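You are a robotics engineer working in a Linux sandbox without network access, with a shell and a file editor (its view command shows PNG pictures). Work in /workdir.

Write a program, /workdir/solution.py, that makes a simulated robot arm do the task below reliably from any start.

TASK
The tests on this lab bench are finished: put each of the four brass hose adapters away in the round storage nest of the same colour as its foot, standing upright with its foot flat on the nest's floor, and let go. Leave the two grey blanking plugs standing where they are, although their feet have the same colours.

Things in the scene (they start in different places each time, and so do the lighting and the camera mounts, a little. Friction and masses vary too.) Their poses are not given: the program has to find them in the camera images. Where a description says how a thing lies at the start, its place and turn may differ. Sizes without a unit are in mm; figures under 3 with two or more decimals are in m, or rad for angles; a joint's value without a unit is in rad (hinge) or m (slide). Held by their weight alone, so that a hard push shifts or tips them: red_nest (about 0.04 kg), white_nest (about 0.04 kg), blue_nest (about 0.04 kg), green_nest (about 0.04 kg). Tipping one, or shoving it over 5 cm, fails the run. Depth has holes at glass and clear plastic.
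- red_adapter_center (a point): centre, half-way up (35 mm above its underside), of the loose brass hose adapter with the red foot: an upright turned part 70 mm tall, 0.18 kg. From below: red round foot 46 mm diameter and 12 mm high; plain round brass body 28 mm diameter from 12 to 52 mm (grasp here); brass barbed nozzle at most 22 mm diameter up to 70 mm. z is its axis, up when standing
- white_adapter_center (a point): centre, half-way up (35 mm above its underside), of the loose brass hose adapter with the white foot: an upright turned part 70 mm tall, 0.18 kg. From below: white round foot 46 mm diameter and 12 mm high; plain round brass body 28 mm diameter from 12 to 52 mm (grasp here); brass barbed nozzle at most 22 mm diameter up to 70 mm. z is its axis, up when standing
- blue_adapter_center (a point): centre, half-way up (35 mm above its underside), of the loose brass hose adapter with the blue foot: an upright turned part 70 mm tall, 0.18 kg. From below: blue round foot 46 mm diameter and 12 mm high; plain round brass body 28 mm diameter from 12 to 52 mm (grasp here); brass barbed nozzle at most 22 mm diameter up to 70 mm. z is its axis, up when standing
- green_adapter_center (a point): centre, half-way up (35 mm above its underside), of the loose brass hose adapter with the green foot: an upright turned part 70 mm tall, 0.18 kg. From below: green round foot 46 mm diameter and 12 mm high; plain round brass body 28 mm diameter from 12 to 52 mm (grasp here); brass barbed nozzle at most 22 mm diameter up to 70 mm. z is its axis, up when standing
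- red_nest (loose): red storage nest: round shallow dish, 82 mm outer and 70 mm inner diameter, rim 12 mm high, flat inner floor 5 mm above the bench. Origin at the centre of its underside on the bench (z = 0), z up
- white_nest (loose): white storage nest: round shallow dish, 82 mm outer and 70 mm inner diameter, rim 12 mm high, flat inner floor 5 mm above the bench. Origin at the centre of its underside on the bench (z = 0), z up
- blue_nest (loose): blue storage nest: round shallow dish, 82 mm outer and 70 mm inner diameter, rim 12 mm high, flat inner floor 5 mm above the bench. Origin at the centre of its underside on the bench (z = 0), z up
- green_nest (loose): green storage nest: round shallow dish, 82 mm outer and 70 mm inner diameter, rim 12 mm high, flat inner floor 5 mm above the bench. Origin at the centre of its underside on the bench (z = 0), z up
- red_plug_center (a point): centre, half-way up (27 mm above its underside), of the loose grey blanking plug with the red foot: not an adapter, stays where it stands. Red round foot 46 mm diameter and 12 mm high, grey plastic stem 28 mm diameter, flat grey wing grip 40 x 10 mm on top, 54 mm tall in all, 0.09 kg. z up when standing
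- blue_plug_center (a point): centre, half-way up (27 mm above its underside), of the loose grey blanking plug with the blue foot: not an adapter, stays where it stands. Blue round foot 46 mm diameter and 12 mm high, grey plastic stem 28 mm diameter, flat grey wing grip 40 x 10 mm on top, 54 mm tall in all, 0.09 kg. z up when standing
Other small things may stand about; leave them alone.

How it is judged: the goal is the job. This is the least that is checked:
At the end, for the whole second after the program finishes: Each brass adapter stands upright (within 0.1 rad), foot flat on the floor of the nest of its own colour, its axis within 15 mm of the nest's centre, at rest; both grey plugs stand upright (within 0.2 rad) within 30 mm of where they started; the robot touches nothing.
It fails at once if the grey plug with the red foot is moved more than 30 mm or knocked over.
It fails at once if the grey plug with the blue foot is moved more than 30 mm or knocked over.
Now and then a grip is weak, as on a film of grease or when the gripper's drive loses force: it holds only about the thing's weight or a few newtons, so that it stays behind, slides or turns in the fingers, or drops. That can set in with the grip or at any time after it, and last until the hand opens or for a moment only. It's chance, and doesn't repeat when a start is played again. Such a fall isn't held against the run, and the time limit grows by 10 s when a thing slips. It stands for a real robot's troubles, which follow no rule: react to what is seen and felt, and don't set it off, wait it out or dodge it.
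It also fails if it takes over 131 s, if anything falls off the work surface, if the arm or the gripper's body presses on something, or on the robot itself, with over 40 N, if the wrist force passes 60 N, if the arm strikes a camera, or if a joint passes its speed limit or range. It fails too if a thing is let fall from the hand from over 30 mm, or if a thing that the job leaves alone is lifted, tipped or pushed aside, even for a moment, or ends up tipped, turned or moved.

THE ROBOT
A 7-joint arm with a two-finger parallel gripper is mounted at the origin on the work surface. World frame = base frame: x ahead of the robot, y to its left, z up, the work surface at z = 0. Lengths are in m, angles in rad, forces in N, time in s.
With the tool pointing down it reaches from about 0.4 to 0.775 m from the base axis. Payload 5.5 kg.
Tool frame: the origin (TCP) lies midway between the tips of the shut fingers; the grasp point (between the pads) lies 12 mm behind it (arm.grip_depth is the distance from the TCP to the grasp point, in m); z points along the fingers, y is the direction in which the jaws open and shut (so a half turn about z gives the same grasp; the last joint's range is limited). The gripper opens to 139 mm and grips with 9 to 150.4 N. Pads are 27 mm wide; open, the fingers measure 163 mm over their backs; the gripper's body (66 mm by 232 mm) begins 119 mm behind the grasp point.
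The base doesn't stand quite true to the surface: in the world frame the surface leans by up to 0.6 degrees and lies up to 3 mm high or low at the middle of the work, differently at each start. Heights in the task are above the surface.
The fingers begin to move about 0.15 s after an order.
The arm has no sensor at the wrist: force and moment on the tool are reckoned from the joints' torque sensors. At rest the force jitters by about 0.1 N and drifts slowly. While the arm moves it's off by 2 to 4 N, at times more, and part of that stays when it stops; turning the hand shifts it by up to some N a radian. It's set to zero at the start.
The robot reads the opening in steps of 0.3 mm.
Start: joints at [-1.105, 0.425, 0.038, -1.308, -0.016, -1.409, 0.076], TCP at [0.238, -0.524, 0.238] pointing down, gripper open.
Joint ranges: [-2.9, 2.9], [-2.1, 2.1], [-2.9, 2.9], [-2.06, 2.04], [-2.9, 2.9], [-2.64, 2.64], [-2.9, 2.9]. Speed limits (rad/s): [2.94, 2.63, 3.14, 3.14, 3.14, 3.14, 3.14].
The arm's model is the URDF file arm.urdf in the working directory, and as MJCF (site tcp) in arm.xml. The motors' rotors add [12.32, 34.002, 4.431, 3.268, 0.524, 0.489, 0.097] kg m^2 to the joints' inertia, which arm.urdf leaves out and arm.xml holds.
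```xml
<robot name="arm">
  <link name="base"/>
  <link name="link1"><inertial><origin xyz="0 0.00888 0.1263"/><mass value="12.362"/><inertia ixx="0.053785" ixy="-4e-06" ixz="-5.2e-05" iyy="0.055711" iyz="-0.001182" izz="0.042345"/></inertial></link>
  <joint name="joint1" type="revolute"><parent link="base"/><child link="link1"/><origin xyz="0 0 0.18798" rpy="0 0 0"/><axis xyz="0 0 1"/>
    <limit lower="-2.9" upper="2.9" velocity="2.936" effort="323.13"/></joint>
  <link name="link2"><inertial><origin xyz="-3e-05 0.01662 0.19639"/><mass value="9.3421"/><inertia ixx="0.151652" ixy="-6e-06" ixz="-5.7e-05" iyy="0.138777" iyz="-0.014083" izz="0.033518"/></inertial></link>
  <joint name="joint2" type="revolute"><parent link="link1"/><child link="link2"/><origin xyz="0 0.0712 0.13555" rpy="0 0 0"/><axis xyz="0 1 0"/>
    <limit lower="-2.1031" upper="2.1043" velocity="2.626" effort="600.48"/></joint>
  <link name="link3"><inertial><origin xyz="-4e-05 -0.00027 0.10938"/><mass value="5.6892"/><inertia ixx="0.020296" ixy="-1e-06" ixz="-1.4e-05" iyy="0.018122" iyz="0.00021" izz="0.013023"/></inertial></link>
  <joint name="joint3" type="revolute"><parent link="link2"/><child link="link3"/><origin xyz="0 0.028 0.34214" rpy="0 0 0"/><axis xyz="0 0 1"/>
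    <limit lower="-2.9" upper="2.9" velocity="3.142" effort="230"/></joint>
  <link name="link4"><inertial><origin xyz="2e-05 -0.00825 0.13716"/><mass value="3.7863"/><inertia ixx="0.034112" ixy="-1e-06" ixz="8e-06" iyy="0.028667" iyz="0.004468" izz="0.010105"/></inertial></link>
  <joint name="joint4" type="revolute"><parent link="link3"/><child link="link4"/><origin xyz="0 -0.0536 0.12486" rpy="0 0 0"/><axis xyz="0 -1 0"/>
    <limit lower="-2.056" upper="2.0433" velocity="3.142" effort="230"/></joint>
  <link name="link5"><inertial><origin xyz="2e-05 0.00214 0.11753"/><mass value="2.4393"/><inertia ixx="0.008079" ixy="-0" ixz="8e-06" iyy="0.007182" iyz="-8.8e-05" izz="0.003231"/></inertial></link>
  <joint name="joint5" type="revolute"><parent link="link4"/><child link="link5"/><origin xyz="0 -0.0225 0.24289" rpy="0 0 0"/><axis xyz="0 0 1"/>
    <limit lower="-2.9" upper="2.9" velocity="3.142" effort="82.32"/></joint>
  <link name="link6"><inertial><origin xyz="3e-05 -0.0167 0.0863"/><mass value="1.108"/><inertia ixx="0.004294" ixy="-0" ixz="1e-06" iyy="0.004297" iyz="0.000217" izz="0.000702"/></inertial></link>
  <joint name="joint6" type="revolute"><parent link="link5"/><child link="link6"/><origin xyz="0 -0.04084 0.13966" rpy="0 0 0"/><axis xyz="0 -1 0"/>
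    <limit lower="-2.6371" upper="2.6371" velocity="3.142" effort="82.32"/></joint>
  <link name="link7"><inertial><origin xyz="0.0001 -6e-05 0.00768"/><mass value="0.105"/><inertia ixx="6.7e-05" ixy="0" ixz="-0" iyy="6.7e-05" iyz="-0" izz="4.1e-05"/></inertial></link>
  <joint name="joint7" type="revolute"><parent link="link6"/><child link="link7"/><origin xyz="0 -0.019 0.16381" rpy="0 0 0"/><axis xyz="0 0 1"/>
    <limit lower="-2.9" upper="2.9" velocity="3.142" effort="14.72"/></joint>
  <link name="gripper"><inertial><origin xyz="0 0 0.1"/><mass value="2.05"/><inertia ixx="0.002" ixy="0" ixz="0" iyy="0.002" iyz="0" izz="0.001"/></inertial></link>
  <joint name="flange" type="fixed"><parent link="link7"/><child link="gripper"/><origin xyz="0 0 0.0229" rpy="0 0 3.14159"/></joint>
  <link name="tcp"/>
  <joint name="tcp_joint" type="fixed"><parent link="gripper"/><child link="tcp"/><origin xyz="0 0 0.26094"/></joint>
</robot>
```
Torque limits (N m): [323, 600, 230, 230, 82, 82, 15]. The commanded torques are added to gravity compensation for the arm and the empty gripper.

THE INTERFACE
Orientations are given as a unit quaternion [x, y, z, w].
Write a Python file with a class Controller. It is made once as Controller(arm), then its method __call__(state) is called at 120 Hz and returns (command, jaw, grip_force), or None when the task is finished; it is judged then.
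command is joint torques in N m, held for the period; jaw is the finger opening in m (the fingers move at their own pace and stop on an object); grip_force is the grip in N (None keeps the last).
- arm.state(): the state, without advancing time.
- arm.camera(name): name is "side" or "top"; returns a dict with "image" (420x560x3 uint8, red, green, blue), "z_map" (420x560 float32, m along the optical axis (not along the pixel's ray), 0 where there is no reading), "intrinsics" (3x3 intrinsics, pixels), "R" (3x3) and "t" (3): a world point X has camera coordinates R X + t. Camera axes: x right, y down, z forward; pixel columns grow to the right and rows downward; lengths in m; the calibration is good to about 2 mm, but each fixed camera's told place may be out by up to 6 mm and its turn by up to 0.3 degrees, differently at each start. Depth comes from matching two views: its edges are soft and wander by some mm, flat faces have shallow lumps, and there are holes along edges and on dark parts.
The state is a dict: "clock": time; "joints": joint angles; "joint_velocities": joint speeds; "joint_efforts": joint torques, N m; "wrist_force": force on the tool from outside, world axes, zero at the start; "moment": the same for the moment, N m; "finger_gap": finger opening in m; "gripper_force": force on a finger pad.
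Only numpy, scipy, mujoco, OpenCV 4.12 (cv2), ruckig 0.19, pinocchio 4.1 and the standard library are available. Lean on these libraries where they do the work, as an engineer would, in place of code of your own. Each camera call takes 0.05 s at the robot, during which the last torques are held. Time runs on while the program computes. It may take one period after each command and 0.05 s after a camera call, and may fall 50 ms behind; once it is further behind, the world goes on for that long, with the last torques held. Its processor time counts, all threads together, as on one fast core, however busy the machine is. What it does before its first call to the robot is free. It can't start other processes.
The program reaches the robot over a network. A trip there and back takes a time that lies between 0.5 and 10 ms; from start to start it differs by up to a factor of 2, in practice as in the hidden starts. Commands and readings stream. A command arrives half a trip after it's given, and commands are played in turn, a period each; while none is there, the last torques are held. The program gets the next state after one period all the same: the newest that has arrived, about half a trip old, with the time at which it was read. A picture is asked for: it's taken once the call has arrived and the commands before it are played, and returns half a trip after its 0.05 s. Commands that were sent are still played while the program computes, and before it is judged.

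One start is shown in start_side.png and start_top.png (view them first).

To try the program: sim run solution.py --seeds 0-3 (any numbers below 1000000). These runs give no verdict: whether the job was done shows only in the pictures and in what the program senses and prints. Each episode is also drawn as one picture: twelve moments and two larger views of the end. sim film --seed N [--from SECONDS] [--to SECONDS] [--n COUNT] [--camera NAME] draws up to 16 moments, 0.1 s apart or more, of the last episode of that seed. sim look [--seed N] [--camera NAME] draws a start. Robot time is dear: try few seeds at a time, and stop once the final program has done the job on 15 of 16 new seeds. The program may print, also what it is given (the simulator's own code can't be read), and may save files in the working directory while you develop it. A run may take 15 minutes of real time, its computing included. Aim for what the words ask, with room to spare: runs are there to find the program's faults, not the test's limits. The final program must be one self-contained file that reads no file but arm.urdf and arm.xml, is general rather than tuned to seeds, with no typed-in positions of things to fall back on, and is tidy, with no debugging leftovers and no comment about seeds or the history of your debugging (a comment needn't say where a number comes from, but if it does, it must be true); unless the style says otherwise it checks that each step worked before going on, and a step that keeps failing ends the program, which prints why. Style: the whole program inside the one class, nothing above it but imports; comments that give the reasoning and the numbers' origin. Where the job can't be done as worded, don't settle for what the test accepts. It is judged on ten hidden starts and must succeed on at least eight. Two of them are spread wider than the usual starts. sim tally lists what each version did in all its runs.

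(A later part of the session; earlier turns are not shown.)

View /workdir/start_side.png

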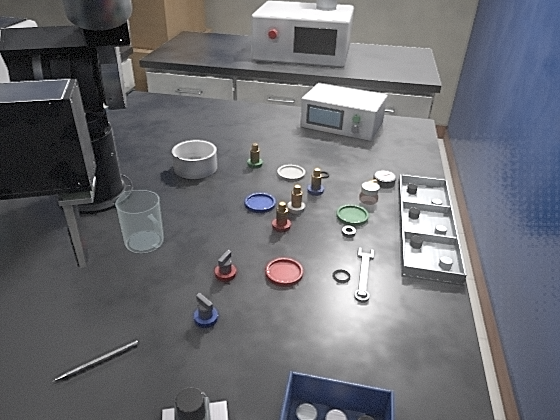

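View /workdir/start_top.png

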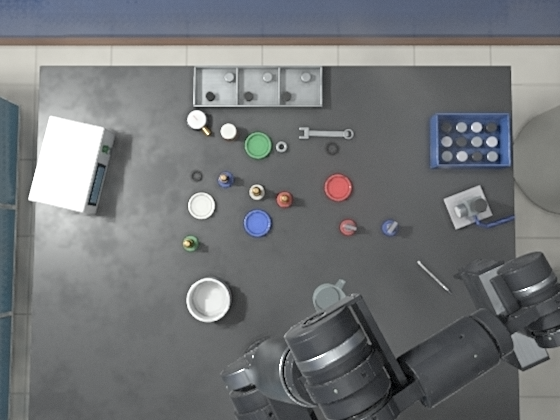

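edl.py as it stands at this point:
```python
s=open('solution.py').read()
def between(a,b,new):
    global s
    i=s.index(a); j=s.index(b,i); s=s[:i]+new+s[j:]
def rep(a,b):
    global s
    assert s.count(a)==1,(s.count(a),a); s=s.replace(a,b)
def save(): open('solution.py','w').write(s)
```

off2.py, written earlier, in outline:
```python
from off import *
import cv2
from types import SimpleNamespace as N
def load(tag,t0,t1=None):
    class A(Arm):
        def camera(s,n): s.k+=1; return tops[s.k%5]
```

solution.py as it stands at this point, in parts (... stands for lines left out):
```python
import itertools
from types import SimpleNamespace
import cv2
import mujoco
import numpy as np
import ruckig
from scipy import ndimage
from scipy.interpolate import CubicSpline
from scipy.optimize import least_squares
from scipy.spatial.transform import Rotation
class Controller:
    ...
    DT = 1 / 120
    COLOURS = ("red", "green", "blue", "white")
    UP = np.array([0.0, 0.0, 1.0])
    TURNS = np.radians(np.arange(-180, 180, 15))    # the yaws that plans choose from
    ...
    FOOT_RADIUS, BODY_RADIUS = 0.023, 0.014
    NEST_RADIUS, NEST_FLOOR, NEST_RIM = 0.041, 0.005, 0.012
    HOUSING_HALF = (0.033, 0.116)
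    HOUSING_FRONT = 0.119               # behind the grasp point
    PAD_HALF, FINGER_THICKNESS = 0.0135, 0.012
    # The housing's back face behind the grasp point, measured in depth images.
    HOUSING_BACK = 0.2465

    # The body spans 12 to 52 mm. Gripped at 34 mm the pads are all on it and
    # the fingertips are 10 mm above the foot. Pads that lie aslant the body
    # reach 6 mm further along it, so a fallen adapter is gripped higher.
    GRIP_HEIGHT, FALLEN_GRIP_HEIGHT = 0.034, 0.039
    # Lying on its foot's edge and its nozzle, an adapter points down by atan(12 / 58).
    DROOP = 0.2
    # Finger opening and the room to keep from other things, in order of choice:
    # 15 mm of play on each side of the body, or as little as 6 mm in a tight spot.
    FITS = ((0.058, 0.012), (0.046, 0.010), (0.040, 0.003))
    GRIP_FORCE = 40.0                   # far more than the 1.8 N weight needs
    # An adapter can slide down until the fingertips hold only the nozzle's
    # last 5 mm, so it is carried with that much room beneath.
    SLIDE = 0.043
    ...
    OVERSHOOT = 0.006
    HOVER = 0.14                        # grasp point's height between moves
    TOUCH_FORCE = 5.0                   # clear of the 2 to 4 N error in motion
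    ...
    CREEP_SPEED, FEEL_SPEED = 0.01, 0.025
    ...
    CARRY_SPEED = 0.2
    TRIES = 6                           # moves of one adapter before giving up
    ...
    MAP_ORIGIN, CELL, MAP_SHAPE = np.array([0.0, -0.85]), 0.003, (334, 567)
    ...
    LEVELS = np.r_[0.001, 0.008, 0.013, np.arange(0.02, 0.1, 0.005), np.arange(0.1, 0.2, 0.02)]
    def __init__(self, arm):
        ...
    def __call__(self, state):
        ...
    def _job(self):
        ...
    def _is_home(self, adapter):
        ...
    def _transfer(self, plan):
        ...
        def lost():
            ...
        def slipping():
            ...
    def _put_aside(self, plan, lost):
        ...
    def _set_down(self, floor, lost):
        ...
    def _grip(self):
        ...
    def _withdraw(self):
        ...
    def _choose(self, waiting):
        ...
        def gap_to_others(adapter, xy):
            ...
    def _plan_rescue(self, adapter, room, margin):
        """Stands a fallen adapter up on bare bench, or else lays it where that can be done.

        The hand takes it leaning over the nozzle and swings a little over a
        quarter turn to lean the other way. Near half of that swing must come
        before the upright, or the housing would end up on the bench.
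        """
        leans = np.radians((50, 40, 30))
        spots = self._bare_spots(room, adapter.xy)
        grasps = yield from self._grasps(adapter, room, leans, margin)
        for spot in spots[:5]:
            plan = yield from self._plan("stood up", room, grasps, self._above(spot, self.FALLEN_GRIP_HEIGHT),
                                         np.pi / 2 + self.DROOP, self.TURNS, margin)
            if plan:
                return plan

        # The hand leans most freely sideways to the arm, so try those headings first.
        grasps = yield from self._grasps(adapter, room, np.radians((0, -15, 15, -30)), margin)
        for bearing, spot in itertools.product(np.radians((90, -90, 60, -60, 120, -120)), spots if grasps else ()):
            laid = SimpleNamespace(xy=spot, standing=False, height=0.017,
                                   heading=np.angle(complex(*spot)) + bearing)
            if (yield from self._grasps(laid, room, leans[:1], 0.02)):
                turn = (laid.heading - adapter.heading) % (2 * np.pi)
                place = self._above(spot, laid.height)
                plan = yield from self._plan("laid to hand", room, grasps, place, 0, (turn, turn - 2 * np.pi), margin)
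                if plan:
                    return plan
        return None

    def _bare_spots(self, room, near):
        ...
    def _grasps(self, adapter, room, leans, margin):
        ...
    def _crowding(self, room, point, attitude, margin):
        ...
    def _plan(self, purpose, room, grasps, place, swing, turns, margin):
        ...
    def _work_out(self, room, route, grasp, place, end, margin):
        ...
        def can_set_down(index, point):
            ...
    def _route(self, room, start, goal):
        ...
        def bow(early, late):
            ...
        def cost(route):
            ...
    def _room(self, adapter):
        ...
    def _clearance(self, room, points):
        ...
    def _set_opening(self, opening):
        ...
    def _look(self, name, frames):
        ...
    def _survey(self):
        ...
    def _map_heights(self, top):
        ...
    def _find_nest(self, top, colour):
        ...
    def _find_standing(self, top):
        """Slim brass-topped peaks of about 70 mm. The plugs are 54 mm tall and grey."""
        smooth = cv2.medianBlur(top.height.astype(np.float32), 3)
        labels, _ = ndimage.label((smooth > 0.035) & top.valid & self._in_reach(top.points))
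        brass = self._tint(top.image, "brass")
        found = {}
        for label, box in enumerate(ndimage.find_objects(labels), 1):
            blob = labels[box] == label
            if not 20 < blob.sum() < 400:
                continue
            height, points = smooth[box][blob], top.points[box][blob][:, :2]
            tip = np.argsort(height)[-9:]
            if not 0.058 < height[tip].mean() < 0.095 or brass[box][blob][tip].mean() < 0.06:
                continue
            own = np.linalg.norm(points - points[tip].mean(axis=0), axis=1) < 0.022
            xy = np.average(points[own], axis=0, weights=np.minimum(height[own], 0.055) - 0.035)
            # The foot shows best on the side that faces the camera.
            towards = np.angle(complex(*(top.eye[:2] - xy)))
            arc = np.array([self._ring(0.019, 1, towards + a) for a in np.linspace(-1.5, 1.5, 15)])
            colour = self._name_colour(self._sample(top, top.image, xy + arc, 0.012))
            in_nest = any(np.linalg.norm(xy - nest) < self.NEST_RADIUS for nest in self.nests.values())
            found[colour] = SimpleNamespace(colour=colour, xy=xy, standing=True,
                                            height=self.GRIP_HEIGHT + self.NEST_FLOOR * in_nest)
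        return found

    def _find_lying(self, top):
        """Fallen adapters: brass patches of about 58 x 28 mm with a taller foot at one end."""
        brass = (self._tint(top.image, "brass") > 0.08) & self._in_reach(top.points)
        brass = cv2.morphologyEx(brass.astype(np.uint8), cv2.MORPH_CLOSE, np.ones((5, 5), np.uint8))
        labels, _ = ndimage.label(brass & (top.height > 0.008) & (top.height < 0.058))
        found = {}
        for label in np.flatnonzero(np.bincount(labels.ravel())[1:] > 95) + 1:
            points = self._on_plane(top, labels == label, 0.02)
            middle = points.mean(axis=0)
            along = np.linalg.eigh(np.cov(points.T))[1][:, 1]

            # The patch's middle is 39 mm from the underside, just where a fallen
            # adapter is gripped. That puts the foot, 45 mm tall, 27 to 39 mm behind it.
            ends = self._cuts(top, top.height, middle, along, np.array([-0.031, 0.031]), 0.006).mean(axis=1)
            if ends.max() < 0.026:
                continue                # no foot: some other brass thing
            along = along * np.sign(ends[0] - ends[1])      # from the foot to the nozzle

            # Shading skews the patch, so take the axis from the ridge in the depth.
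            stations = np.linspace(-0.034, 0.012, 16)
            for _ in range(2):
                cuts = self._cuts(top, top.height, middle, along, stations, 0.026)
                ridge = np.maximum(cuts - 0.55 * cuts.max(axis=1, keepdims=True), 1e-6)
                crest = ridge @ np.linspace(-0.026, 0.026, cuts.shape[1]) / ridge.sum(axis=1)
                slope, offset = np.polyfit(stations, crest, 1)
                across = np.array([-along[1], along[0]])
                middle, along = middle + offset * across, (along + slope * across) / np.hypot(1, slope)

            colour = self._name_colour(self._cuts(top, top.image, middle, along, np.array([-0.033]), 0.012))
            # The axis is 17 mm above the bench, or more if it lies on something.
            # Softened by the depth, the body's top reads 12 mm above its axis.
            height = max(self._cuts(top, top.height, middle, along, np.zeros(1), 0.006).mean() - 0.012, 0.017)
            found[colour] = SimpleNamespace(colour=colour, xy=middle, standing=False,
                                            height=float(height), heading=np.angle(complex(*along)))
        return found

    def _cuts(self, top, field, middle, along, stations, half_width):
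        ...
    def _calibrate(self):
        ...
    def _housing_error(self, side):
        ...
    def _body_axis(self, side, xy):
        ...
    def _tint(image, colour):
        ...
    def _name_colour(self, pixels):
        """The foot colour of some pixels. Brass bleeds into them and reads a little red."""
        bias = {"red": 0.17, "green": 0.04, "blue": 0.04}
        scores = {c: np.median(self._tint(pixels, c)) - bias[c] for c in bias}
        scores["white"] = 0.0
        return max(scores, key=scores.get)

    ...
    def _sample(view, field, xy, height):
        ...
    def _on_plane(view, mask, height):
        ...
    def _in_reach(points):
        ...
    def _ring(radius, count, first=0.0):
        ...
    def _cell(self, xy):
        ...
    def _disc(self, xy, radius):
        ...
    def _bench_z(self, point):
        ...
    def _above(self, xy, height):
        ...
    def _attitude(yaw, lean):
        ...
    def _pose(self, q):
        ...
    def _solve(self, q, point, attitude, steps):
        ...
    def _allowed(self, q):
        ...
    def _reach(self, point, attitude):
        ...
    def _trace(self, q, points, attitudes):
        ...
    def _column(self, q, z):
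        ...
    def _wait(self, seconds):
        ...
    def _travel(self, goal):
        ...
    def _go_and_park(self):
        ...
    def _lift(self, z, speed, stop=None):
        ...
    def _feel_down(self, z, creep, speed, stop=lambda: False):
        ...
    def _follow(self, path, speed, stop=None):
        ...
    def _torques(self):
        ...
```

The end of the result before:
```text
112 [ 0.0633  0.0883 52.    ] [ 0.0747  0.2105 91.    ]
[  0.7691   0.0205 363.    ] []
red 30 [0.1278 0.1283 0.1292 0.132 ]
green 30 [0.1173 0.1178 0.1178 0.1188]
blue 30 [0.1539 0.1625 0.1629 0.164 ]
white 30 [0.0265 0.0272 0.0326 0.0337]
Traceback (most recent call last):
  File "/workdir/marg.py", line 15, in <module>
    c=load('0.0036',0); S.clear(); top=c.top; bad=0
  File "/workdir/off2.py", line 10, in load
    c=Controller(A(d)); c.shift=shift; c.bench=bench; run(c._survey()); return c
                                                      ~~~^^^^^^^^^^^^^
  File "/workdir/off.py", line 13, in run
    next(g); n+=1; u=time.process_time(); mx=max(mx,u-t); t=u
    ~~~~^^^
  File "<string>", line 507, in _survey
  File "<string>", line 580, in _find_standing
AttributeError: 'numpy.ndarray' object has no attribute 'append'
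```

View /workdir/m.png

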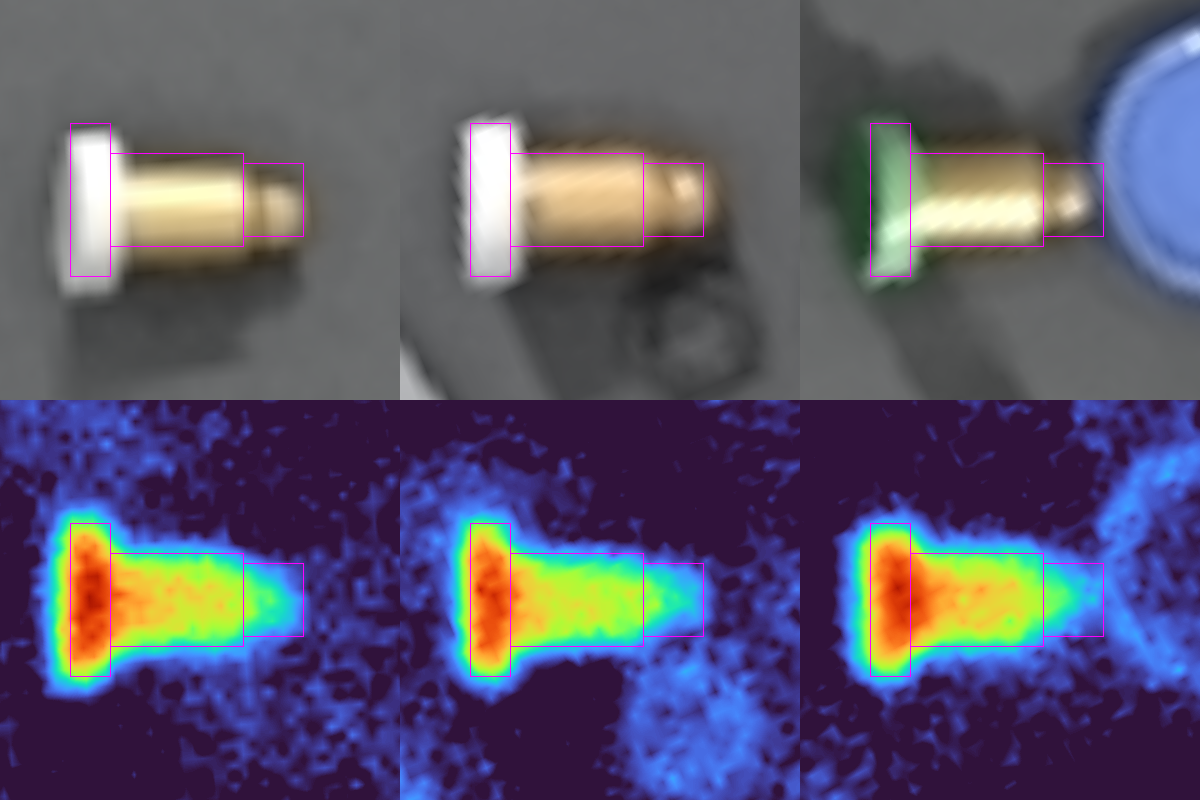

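```bash
cd /workdir; cat > ed.py <<'E'
from edl import *
rep('''            if not 0.058 < height[tip].mean() < 0.095 or brass[box][blob][tip].mean() < 0.06:''',
'''            # Measured: the blurred tip reads 63 to 75 mm, with a tint over 0.08; grey things stay under 0.03.
            if not 0.058 < height[tip].mean() < 0.095 or brass[box][blob][tip].mean() < 0.045:''')
rep('''        bias = {"red": 0.17, "green": 0.04, "blue": 0.04}''','''        bias = {"red": 0.17, "green": 0.07, "blue": 0.08}     # about half of a real foot's tint''')
save()
E
python ed.py; sed -i 's/^T=np.array(T); A=.*/TT=np.array(T); A=TT[(TT[:,0]>.058)\&(TT[:,1]>.045)]; B=TT[TT[:,1]<=.045]/' marg.py; python marg.py
(cat solution.py wrap.txt; sed 's/WHERE/29/' tip.txt) > dev.py; time sim run dev.py --seeds 5-7
```

```text
112 [ 0.0633  0.0883 52.    ] [ 0.0747  0.2105 91.    ]
[  0.7691   0.0205 363.    ] []
red 30 [0.1278 0.1283 0.1292 0.132 ]
green 30 [0.0873 0.0878 0.0878 0.0888]
blue 30 [0.1139 0.1225 0.1229 0.124 ]
white 30 [0.0565 0.0572 0.0626 0.0637]
red 30 [0.1186 0.12   0.1244 0.1285]
green 30 [0.0653 0.0698 0.0872 0.088 ]
blue 30 [0.1054 0.1095 0.1102 0.1113]
white 30 [0.0614 0.0619 0.0665 0.0678]
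seed 5: ran (87.77 s, 0.92 s of it while the program computed)
  peaks (forces smoothed over 0.04 s; joint_speed as a share of its limit): {'wrist_N': 16.59, 'joint_speed': 0.51}
  printed:
      survey 0.6 {'green': [38.9, -115.2], 'red': [-120.9, -155.7], 'white': [-82.9, -117.7], 'blue': [-119.5, 197.2]}
      housing [-4.  -0.6  5.3]
    14.0 s, green adapter: TIPPED ON PURPOSE
      survey 16.4 {'green': ('lying', [0.564, -0.223], np.float64(0.68), 0.024), 'red': [-121.7, -155.4], 'white': [-82.7, -117.4], 'blue': [-119.1, 196.7]}
      plan green [ 0.5643 -0.2234  0.0188] [ 0.546  -0.373   0.0319] carry 0.086 tilt [50, 51] 0.058 2
    29.9 s, green adapter: stood up, +10.7 mm from the height expected (doubtful)
      survey 31.6 {'green': [22.4, -108.0], 'red': [-121.2, -154.9], 'white': [-83.6, -117.6], 'blue': [-119.7, 197.0]}
      plan green [ 0.5459 -0.3684  0.027 ] [ 0.5235 -0.2604  0.033 ] carry 0.086 tilt [0, 0] 0.058 8
    42.8 s, green adapter: put in its nest, -0.2 mm from the height expected
      survey 44.4 {'red': [-121.3, -154.9], 'green': [-0.5, -0.7], 'white': [-84.3, -117.0], 'blue': [-119.8, 197.4]}
      plan red [ 0.5287 -0.1005  0.0297] [0.65   0.0544 0.0364] carry 0.089 tilt [0, 0] 0.058 19
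    55.9 s, red adapter: put in its nest, -0.4 mm from the height expected
      survey 58.0 {'red': [-3.3, -2.9], 'green': [0.1, -0.6], 'white': [-83.2, -116.4], 'blue': [-121.0, 196.3]}
      plan white [0.4253 0.0955 0.0315] [0.5086 0.2119 0.0378] carry 0.091 tilt [9, 9] 0.058 13
    69.6 s, white adapter: put in its nest, -0.4 mm from the height expected
      survey 72.0 {'red': [-3.9, -3.8], 'green': [0.1, -1.1], 'white': [1.0, -1.1], 'blue': [-120.5, 196.9]}
      plan blue [0.3726 0.2292 0.0328] [0.4931 0.0323 0.036 ] carry 0.091 tilt [9, 9] 0.058 12
    84.2 s, blue adapter: put in its nest, +0.1 mm from the height expected
      survey 86.4 {'red': [-3.8, -3.5], 'green': [0.3, -1.2], 'white': [0.7, -1.6], 'blue': [-1.8, -1.1]}
    All four adapters stand in their nests (86.4 s).
      tag 0.0177
seed 6: ran (97.77 s, 1.03 s of it while the program computed)
  peaks (forces smoothed over 0.04 s; joint_speed as a share of its limit): {'wrist_N': 17.98, 'joint_speed': 0.52}
  printed:
      survey 0.6 {'blue': [-58.6, -113.3], 'green': [25.1, 229.0], 'white': [-77.5, -618.3], 'red': [-166.9, 432.5]}
      housing [2.1 4.1 3.8]
    18.7 s, white adapter: TIPPED ON PURPOSE
      survey 21.9 {'white': ('lying', [0.577, 0.346], np.float64(-1.08), 0.027), 'blue': [-58.4, -112.6], 'green': [24.7, 231.2], 'red': [-166.7, 432.6]}
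      plan white [0.5769 0.3459 0.0264] [0.441  0.362  0.0391] carry 0.102 tilt [30, 71] 0.058 2
    35.7 s, white adapter: stood up, +7.1 mm from the height expected (doubtful)
      survey 38.8 {'blue': [-57.8, -113.9], 'green': [23.7, 229.8], 'red': [-167.0, 431.4], 'white': [-112.9, -27.0]}
      plan white [0.4416 0.3564 0.0341] [0.5545 0.3834 0.0385] carry 0.092 tilt [0, 0] 0.058 8
    50.7 s, white adapter: put in its nest, -0.3 mm from the height expected
      survey 53.5 {'blue': [-57.9, -112.3], 'white': [0.4, -4.5], 'green': [25.1, 230.6], 'red': [-167.1, 432.2]}
      plan blue [ 0.5995 -0.0105  0.0333] [0.6574 0.1018 0.038 ] carry 0.091 tilt [0, 0] 0.058 14
    64.8 s, blue adapter: put in its nest, -0.1 mm from the height expected
      survey 67.0 {'blue': [-0.1, -4.1], 'white': [0.4, -4.3], 'green': [24.6, 230.3], 'red': [-166.8, 432.5]}
      plan green [0.5266 0.1613 0.0336] [ 0.502  -0.069   0.0387] carry 0.092 tilt [0, 0] 0.058 12
    79.1 s, green adapter: put in its nest, -0.4 mm from the height expected
      survey 81.1 {'blue': [0.1, -3.0], 'white': [0.7, -4.4], 'green': [3.5, -0.6], 'red': [-166.5, 432.3]}
      plan red [0.4552 0.151  0.034 ] [ 0.6216 -0.2814  0.0381] carry 0.092 tilt [0, 0] 0.058 23
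    94.7 s, red adapter: put in its nest, -1.1 mm from the height expected
      survey 96.4 {'blue': [-0.2, -3.3], 'red': [-2.4, 1.3], 'white': [0.3, -4.2], 'green': [4.1, -0.7]}
    All four adapters stand in their nests (96.4 s).
      tag 0.0363
seed 7: ran (88.6 s, 1.05 s of it while the program computed)
  peaks (forces smoothed over 0.04 s; joint_speed as a share of its limit): {'wrist_N': 19.93, 'joint_speed': 0.51}
  printed:
      survey 0.6 {'red': [83.3, -36.7], 'blue': [119.2, 237.2], 'green': [-122.2, 35.0], 'white': [-28.5, -444.0]}
      housing [-3.5  3.7  2.7]
    13.8 s, red adapter: TIPPED ON PURPOSE
      survey 16.5 {'red': ('lying', [0.611, -0.152], np.float64(1.03), 0.028), 'blue': [119.3, 237.9], 'green': [-121.4, 34.5], 'white': [-27.7, -442.8]}
      plan red [ 0.6107 -0.1518  0.028 ] [ 0.597  -0.325   0.0343] carry 0.089 tilt [50, 51] 0.058 2
    29.9 s, red adapter: stood up, +8.6 mm from the height expected (doubtful)
      survey 31.6 {'blue': [119.1, 237.8], 'red': [17.9, -128.6], 'green': [-120.6, 34.4], 'white': [-27.9, -443.2]}
      plan blue [0.6228 0.1477 0.0332] [ 0.5037 -0.0901  0.0354] carry 0.091 tilt [0, 0] 0.058 17
    44.2 s, blue adapter: put in its nest, +0.2 mm from the height expected
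      survey 46.1 {'red': [17.9, -128.8], 'green': [-121.4, 34.2], 'blue': [1.1, -1.0], 'white': [-27.3, -442.4]}
      plan red [ 0.6028 -0.3178  0.0294] [ 0.5849 -0.189   0.0353] carry 0.088 tilt [0, 0] 0.058 11
    56.9 s, red adapter: put in its nest, +0.0 mm from the height expected
      survey 58.7 {'red': [-5.1, 2.2], 'green': [-121.4, 34.3], 'blue': [1.3, -1.4], 'white': [-27.2, -442.3]}
      plan white [ 0.483  -0.2537  0.029 ] [0.5102 0.1886 0.0376] carry 0.091 tilt [0, 0] 0.058 15
    71.3 s, white adapter: put in its nest, -0.1 mm from the height expected
      survey 73.7 {'red': [-5.0, 2.0], 'green': [-121.0, 34.4], 'white': [-0.1, -4.1], 'blue': [1.6, -1.8]}
      plan green [ 0.5694 -0.0022  0.0316] [ 0.6905 -0.0365  0.0373] carry 0.09 tilt [0, 0] 0.058 12
    85.1 s, green adapter: put in its nest, -0.4 mm from the height expected
      survey 87.2 {'green': [-1.1, 1.0], 'red': [-4.7, 2.7], 'white': [0.1, -4.0], 'blue': [0.5, -0.8]}
    All four adapters stand in their nests (87.2 s).
      tag 0.0191
seed 5 drawn, picture: /workdir/pics/film_13_5.png
seed 6 drawn, picture: /workdir/pics/film_13_6.png
seed 7 drawn, picture: /workdir/pics/film_13_7.png
3 run

real	3m18.826s
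user	0m0.062s
sys	0m0.002s
```

```bash
cd /workdir; cat > dr.py <<'E'
from off2 import *
for tag,t,k in (('a',18,'white'),('0.0351',18,'white'),('0.0118',18,'green'),('0.0177',15,'green'),('0.0363',20,'white'),('0.0191',15,'red')):
    c=load(tag,t); a=c.adapters[k]; u=np.array([np.cos(a.heading),np.sin(a.heading)])
    st=np.arange(-.045,.04,.005)
    print(tag,(c._cuts(c.top,c.top.height,a.xy,u,st,.005).mean(1)*1000).round().astype(int))
print((st*1000).round())
E
python dr.py; sim film --seed 6 --from 24 --to 36 --n 16 --camera side
```

View /workdir/pics/part_3_6.png

```text
a [12 31 43 44 38 34 33 32 30 30 30 27 24 19 15  7  2]
0.0351 [ 6 24 40 42 37 32 30 28 27 28 26 27 23 18 14 11  2]
0.0118 [10 28 39 44 42 36 34 32 32 31 29 25 21 17 11  8  7]
0.0177 [29 47 51 46 41 40 38 38 36 37 35 34 30 28 17  6  2]
0.0363 [10 29 46 49 45 42 42 41 39 38 39 37 34 31 30 22  6]
0.0191 [ 9 25 43 47 43 40 39 41 40 41 38 38 34 32 28 20  6]
[-45. -40. -35. -30. -25. -20. -15. -10.  -5.  -0.   5.  10.  15.  20.  25.  30.  35.]
picture: /workdir/pics/part_3_6.png
```

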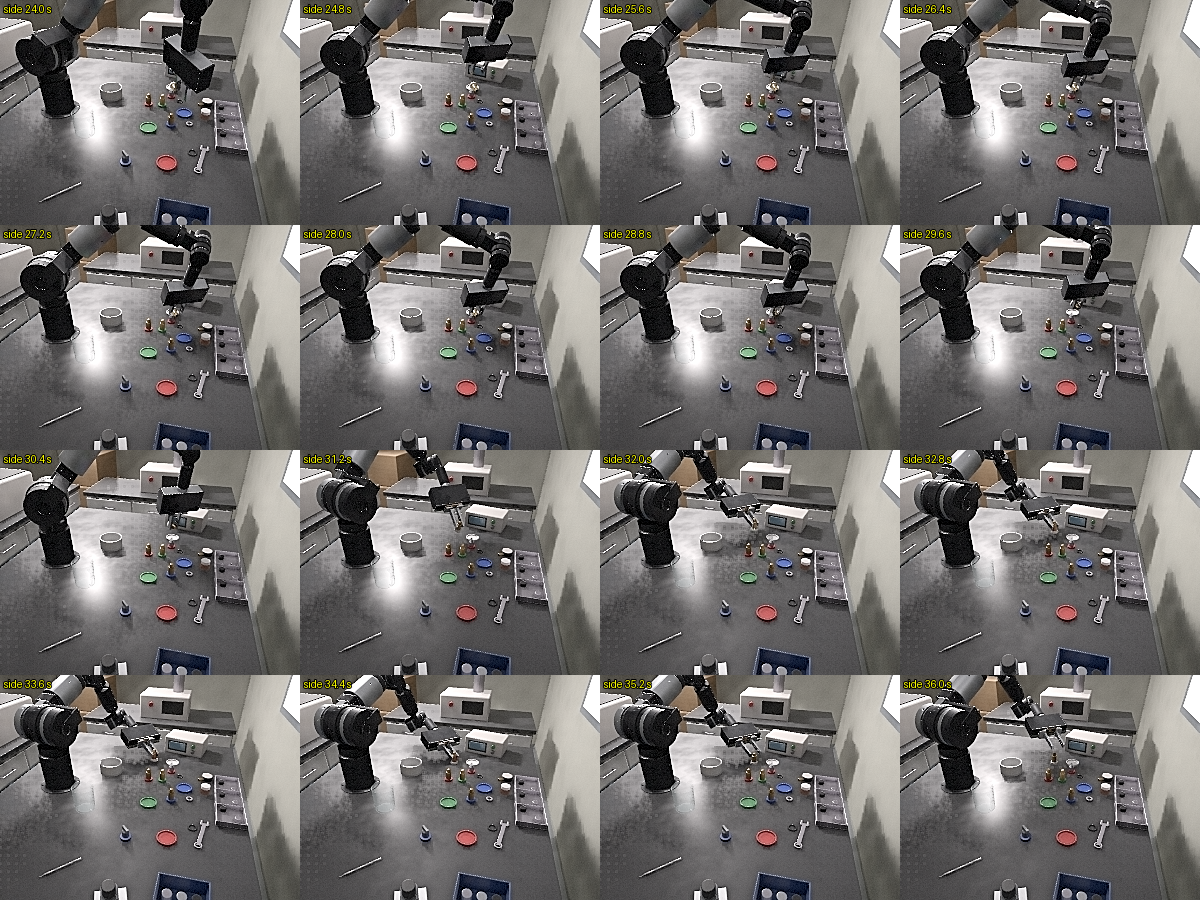

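```bash
cd /workdir; cat > ed.py <<'E'
from edl import *
rep('''    # Lying on its foot's edge and its nozzle, an adapter points down by atan(12 / 58).
    DROOP = 0.2
''','')
rep("np.pi / 2 + self.DROOP","np.pi / 2 + adapter.droop")
between("            colour = self._name_colour(self._cuts","        return found\n\n    def _cuts",'''            # Along the axis the mark is the foot's crest, 31 mm behind the grasp.
            stations = np.linspace(-0.048, -0.016, 33)
            foot = self._cuts(top, top.height, middle, along, stations, 0.005).mean(axis=1)
            weights = np.maximum(foot - foot.max() + 0.005, 0)
            middle = middle + (np.average(stations, weights=weights) + 0.031) * along
            body = self._cuts(top, top.height, middle, along, np.linspace(-0.005, 0.005, 5), 0.005).mean()

            # On the flat bench the axis is 17 mm up and droops by atan(12 / 58) = 0.2;
            # the body's top then reads 29 mm, 14 below the foot's. On a nest both differ.
            droop = np.clip(0.2 + (foot.max() - body - 0.014) / 0.033, -0.1, 0.35)
            colour = self._name_colour(self._cuts(top, top.image, middle, along, np.array([-0.033]), 0.012))
            found[colour] = SimpleNamespace(colour=colour, xy=middle, standing=False, droop=float(droop),
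                                            height=max(float(body) - 0.012, 0.017),
                                            heading=np.angle(complex(*along)))
''')
save()
E
python ed.py; sed -i 's/print(tag,(c/print(tag,round(a.droop,2),(c/' dr.py; python dr.py
cat > two.txt <<'E'
    laid=False
    def _plan(s,purpose,*a):
        if purpose=='stood up' and not s.laid: return None
        p=yield from Logged._plan(s,purpose,*a)
        if p and purpose=='laid to hand': s.laid=True
        return p
E
(cat solution.py wrap.txt; sed 's/WHERE/min([i for i in p.stops if i>0],key=lambda i:abs(i-12))/' tip.txt; cat two.txt) > dev.py; time sim run dev.py --seeds 8-9
```

```text
a 0.24 [ 9 26 41 44 39 35 34 31 30 30 29 28 25 19 16  9  2]
0.0351 0.23 [ 6 24 40 42 37 32 30 28 27 28 26 27 23 18 14 11  3]
0.0118 0.2 [15 32 42 43 40 35 33 32 31 30 28 24 20 15 11  8  6]
0.0177 0.21 [13 30 48 50 45 41 40 38 38 36 37 34 33 30 28 16  6]
0.0363 0.13 [10 29 46 49 45 42 42 41 39 38 39 37 34 31 30 22  6]
0.0191 -0.01 [10 28 44 46 42 40 39 41 40 40 38 38 34 32 27 18  5]
[-45. -40. -35. -30. -25. -20. -15. -10.  -5.  -0.   5.  10.  15.  20.  25.  30.  35.]
seed 8: ran (73.67 s, 0.77 s of it while the program computed)
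  peaks (forces smoothed over 0.04 s; joint_speed as a share of its limit): {'wrist_N': 17.61, 'joint_speed': 0.51}
  printed:
      survey 0.8 {'white': [175.9, -139.5], 'green': [145.7, 3.8], 'blue': [-233.0, 107.4], 'red': [-210.7, 120.2]}
      housing [-1.6 -4.7  1.5]
    15.0 s, green adapter: TIPPED ON PURPOSE
      survey 16.7 {'white': [175.4, -140.2], 'green': [147.0, 4.7], 'blue': [-232.0, 108.7], 'red': [-211.9, 120.9]}
      plan green [ 0.5851 -0.1242  0.0307] [ 0.4381 -0.1289  0.0365] carry 0.089 tilt [0, 0] 0.058 12
    28.0 s, green adapter: put in its nest, -0.4 mm from the height expected
      survey 29.8 {'white': [175.2, -139.8], 'blue': [-233.0, 108.6], 'green': [0.8, 0.6], 'red': [-210.8, 121.2]}
      plan white [0.6473 0.179  0.0294] [0.4721 0.3188 0.0348] carry 0.088 tilt [0, 0] 0.058 22
    42.1 s, white adapter: put in its nest, -0.0 mm from the height expected
      survey 44.7 {'white': [0.3, -2.4], 'blue': [-232.9, 109.2], 'green': [-0.2, 1.1], 'red': [-211.5, 120.2]}
      plan blue [0.4566 0.1354 0.0305] [0.6895 0.0262 0.0347] carry 0.088 tilt [0, 0] 0.058 22
    57.1 s, blue adapter: put in its nest, -0.0 mm from the height expected
      survey 59.2 {'blue': [-1.4, -1.3], 'white': [-0.6, -2.9], 'green': [0.8, 1.2], 'red': [-212.1, 121.9]}
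      plan red [ 0.3998 -0.2476  0.032 ] [ 0.6119 -0.3695  0.0364] carry 0.09 tilt [0, 0] 0.058 14
    70.7 s, red adapter: put in its nest, -0.1 mm from the height expected
      survey 72.4 {'blue': [-1.5, -1.1], 'red': [-1.9, -0.5], 'white': [0.1, -2.0], 'green': [0.6, 0.8]}
    All four adapters stand in their nests (72.4 s).
      tag 0.0511
seed 9: ran (88.91 s, 1.27 s of it while the program computed)
  peaks (forces smoothed over 0.04 s; joint_speed as a share of its limit): {'wrist_N': 17.81, 'joint_speed': 0.51}
  printed:
      survey 1.0 {'blue': [-108.0, -150.5], 'white': [65.3, -273.9], 'green': [-111.7, 29.9], 'red': [52.4, 225.8]}
      housing [-4.7  0.2  2.4]
    15.5 s, red adapter: TIPPED ON PURPOSE
      survey 17.8 {'blue': [-108.3, -151.2], 'white': [66.2, -274.0], 'green': [-111.9, 31.1], 'red': [-4.0, -6.2]}
      plan red [ 0.4234 -0.0448  0.036 ] [ 0.4274 -0.0386  0.036 ] carry 0.089 tilt [9, 9] 0.058 2
    24.8 s, red adapter: the grip gave way
      survey 26.8 {'blue': [-108.9, -149.3], 'white': [65.8, -273.5], 'green': [-112.4, 31.0], 'red': [-6.6, 2.2]}
      plan red [ 0.422  -0.0406  0.036 ] [ 0.4286 -0.0428  0.036 ] carry 0.089 tilt [9, 9] 0.058 2
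    44.3 s, red adapter: put in its nest, -4.3 mm from the height expected
      survey 46.2 {'blue': [-107.3, -149.7], 'white': [66.3, -273.6], 'green': [-112.0, 30.6], 'red': [-1.7, 1.2]}
      plan green [ 0.4963 -0.231   0.0307] [ 0.6083 -0.2617  0.0349] carry 0.089 tilt [0, 0] 0.058 7
    57.1 s, green adapter: put in its nest, +0.1 mm from the height expected
      survey 58.9 {'green': [-6.6, 3.7], 'blue': [-108.7, -150.7], 'white': [66.6, -274.1], 'red': [-1.6, 1.1]}
      plan blue [ 0.5712 -0.1085  0.03  ] [0.6799 0.0421 0.0339] carry 0.088 tilt [0, 0] 0.058 18
    70.4 s, blue adapter: put in its nest, -0.3 mm from the height expected
      survey 72.6 {'blue': [0.8, -0.2], 'green': [-6.4, 3.0], 'white': [65.9, -274.1], 'red': [-1.6, 0.1]}
      plan white [0.563  0.0351 0.0298] [0.4971 0.3092 0.035 ] carry 0.088 tilt [0, 0] 0.058 22
    84.8 s, white adapter: put in its nest, -0.7 mm from the height expected
      survey 87.5 {'blue': [0.6, -0.8], 'green': [-5.9, 2.4], 'white': [0.8, -1.3], 'red': [-1.6, 0.7]}
    All four adapters stand in their nests (87.5 s).
      tag 0.0077
seed 8 drawn, picture: /workdir/pics/film_15_8.png
seed 9 drawn, picture: /workdir/pics/film_15_9.png
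2 run

real	3m28.089s
user	0m0.049s
sys	0m0.006s
```

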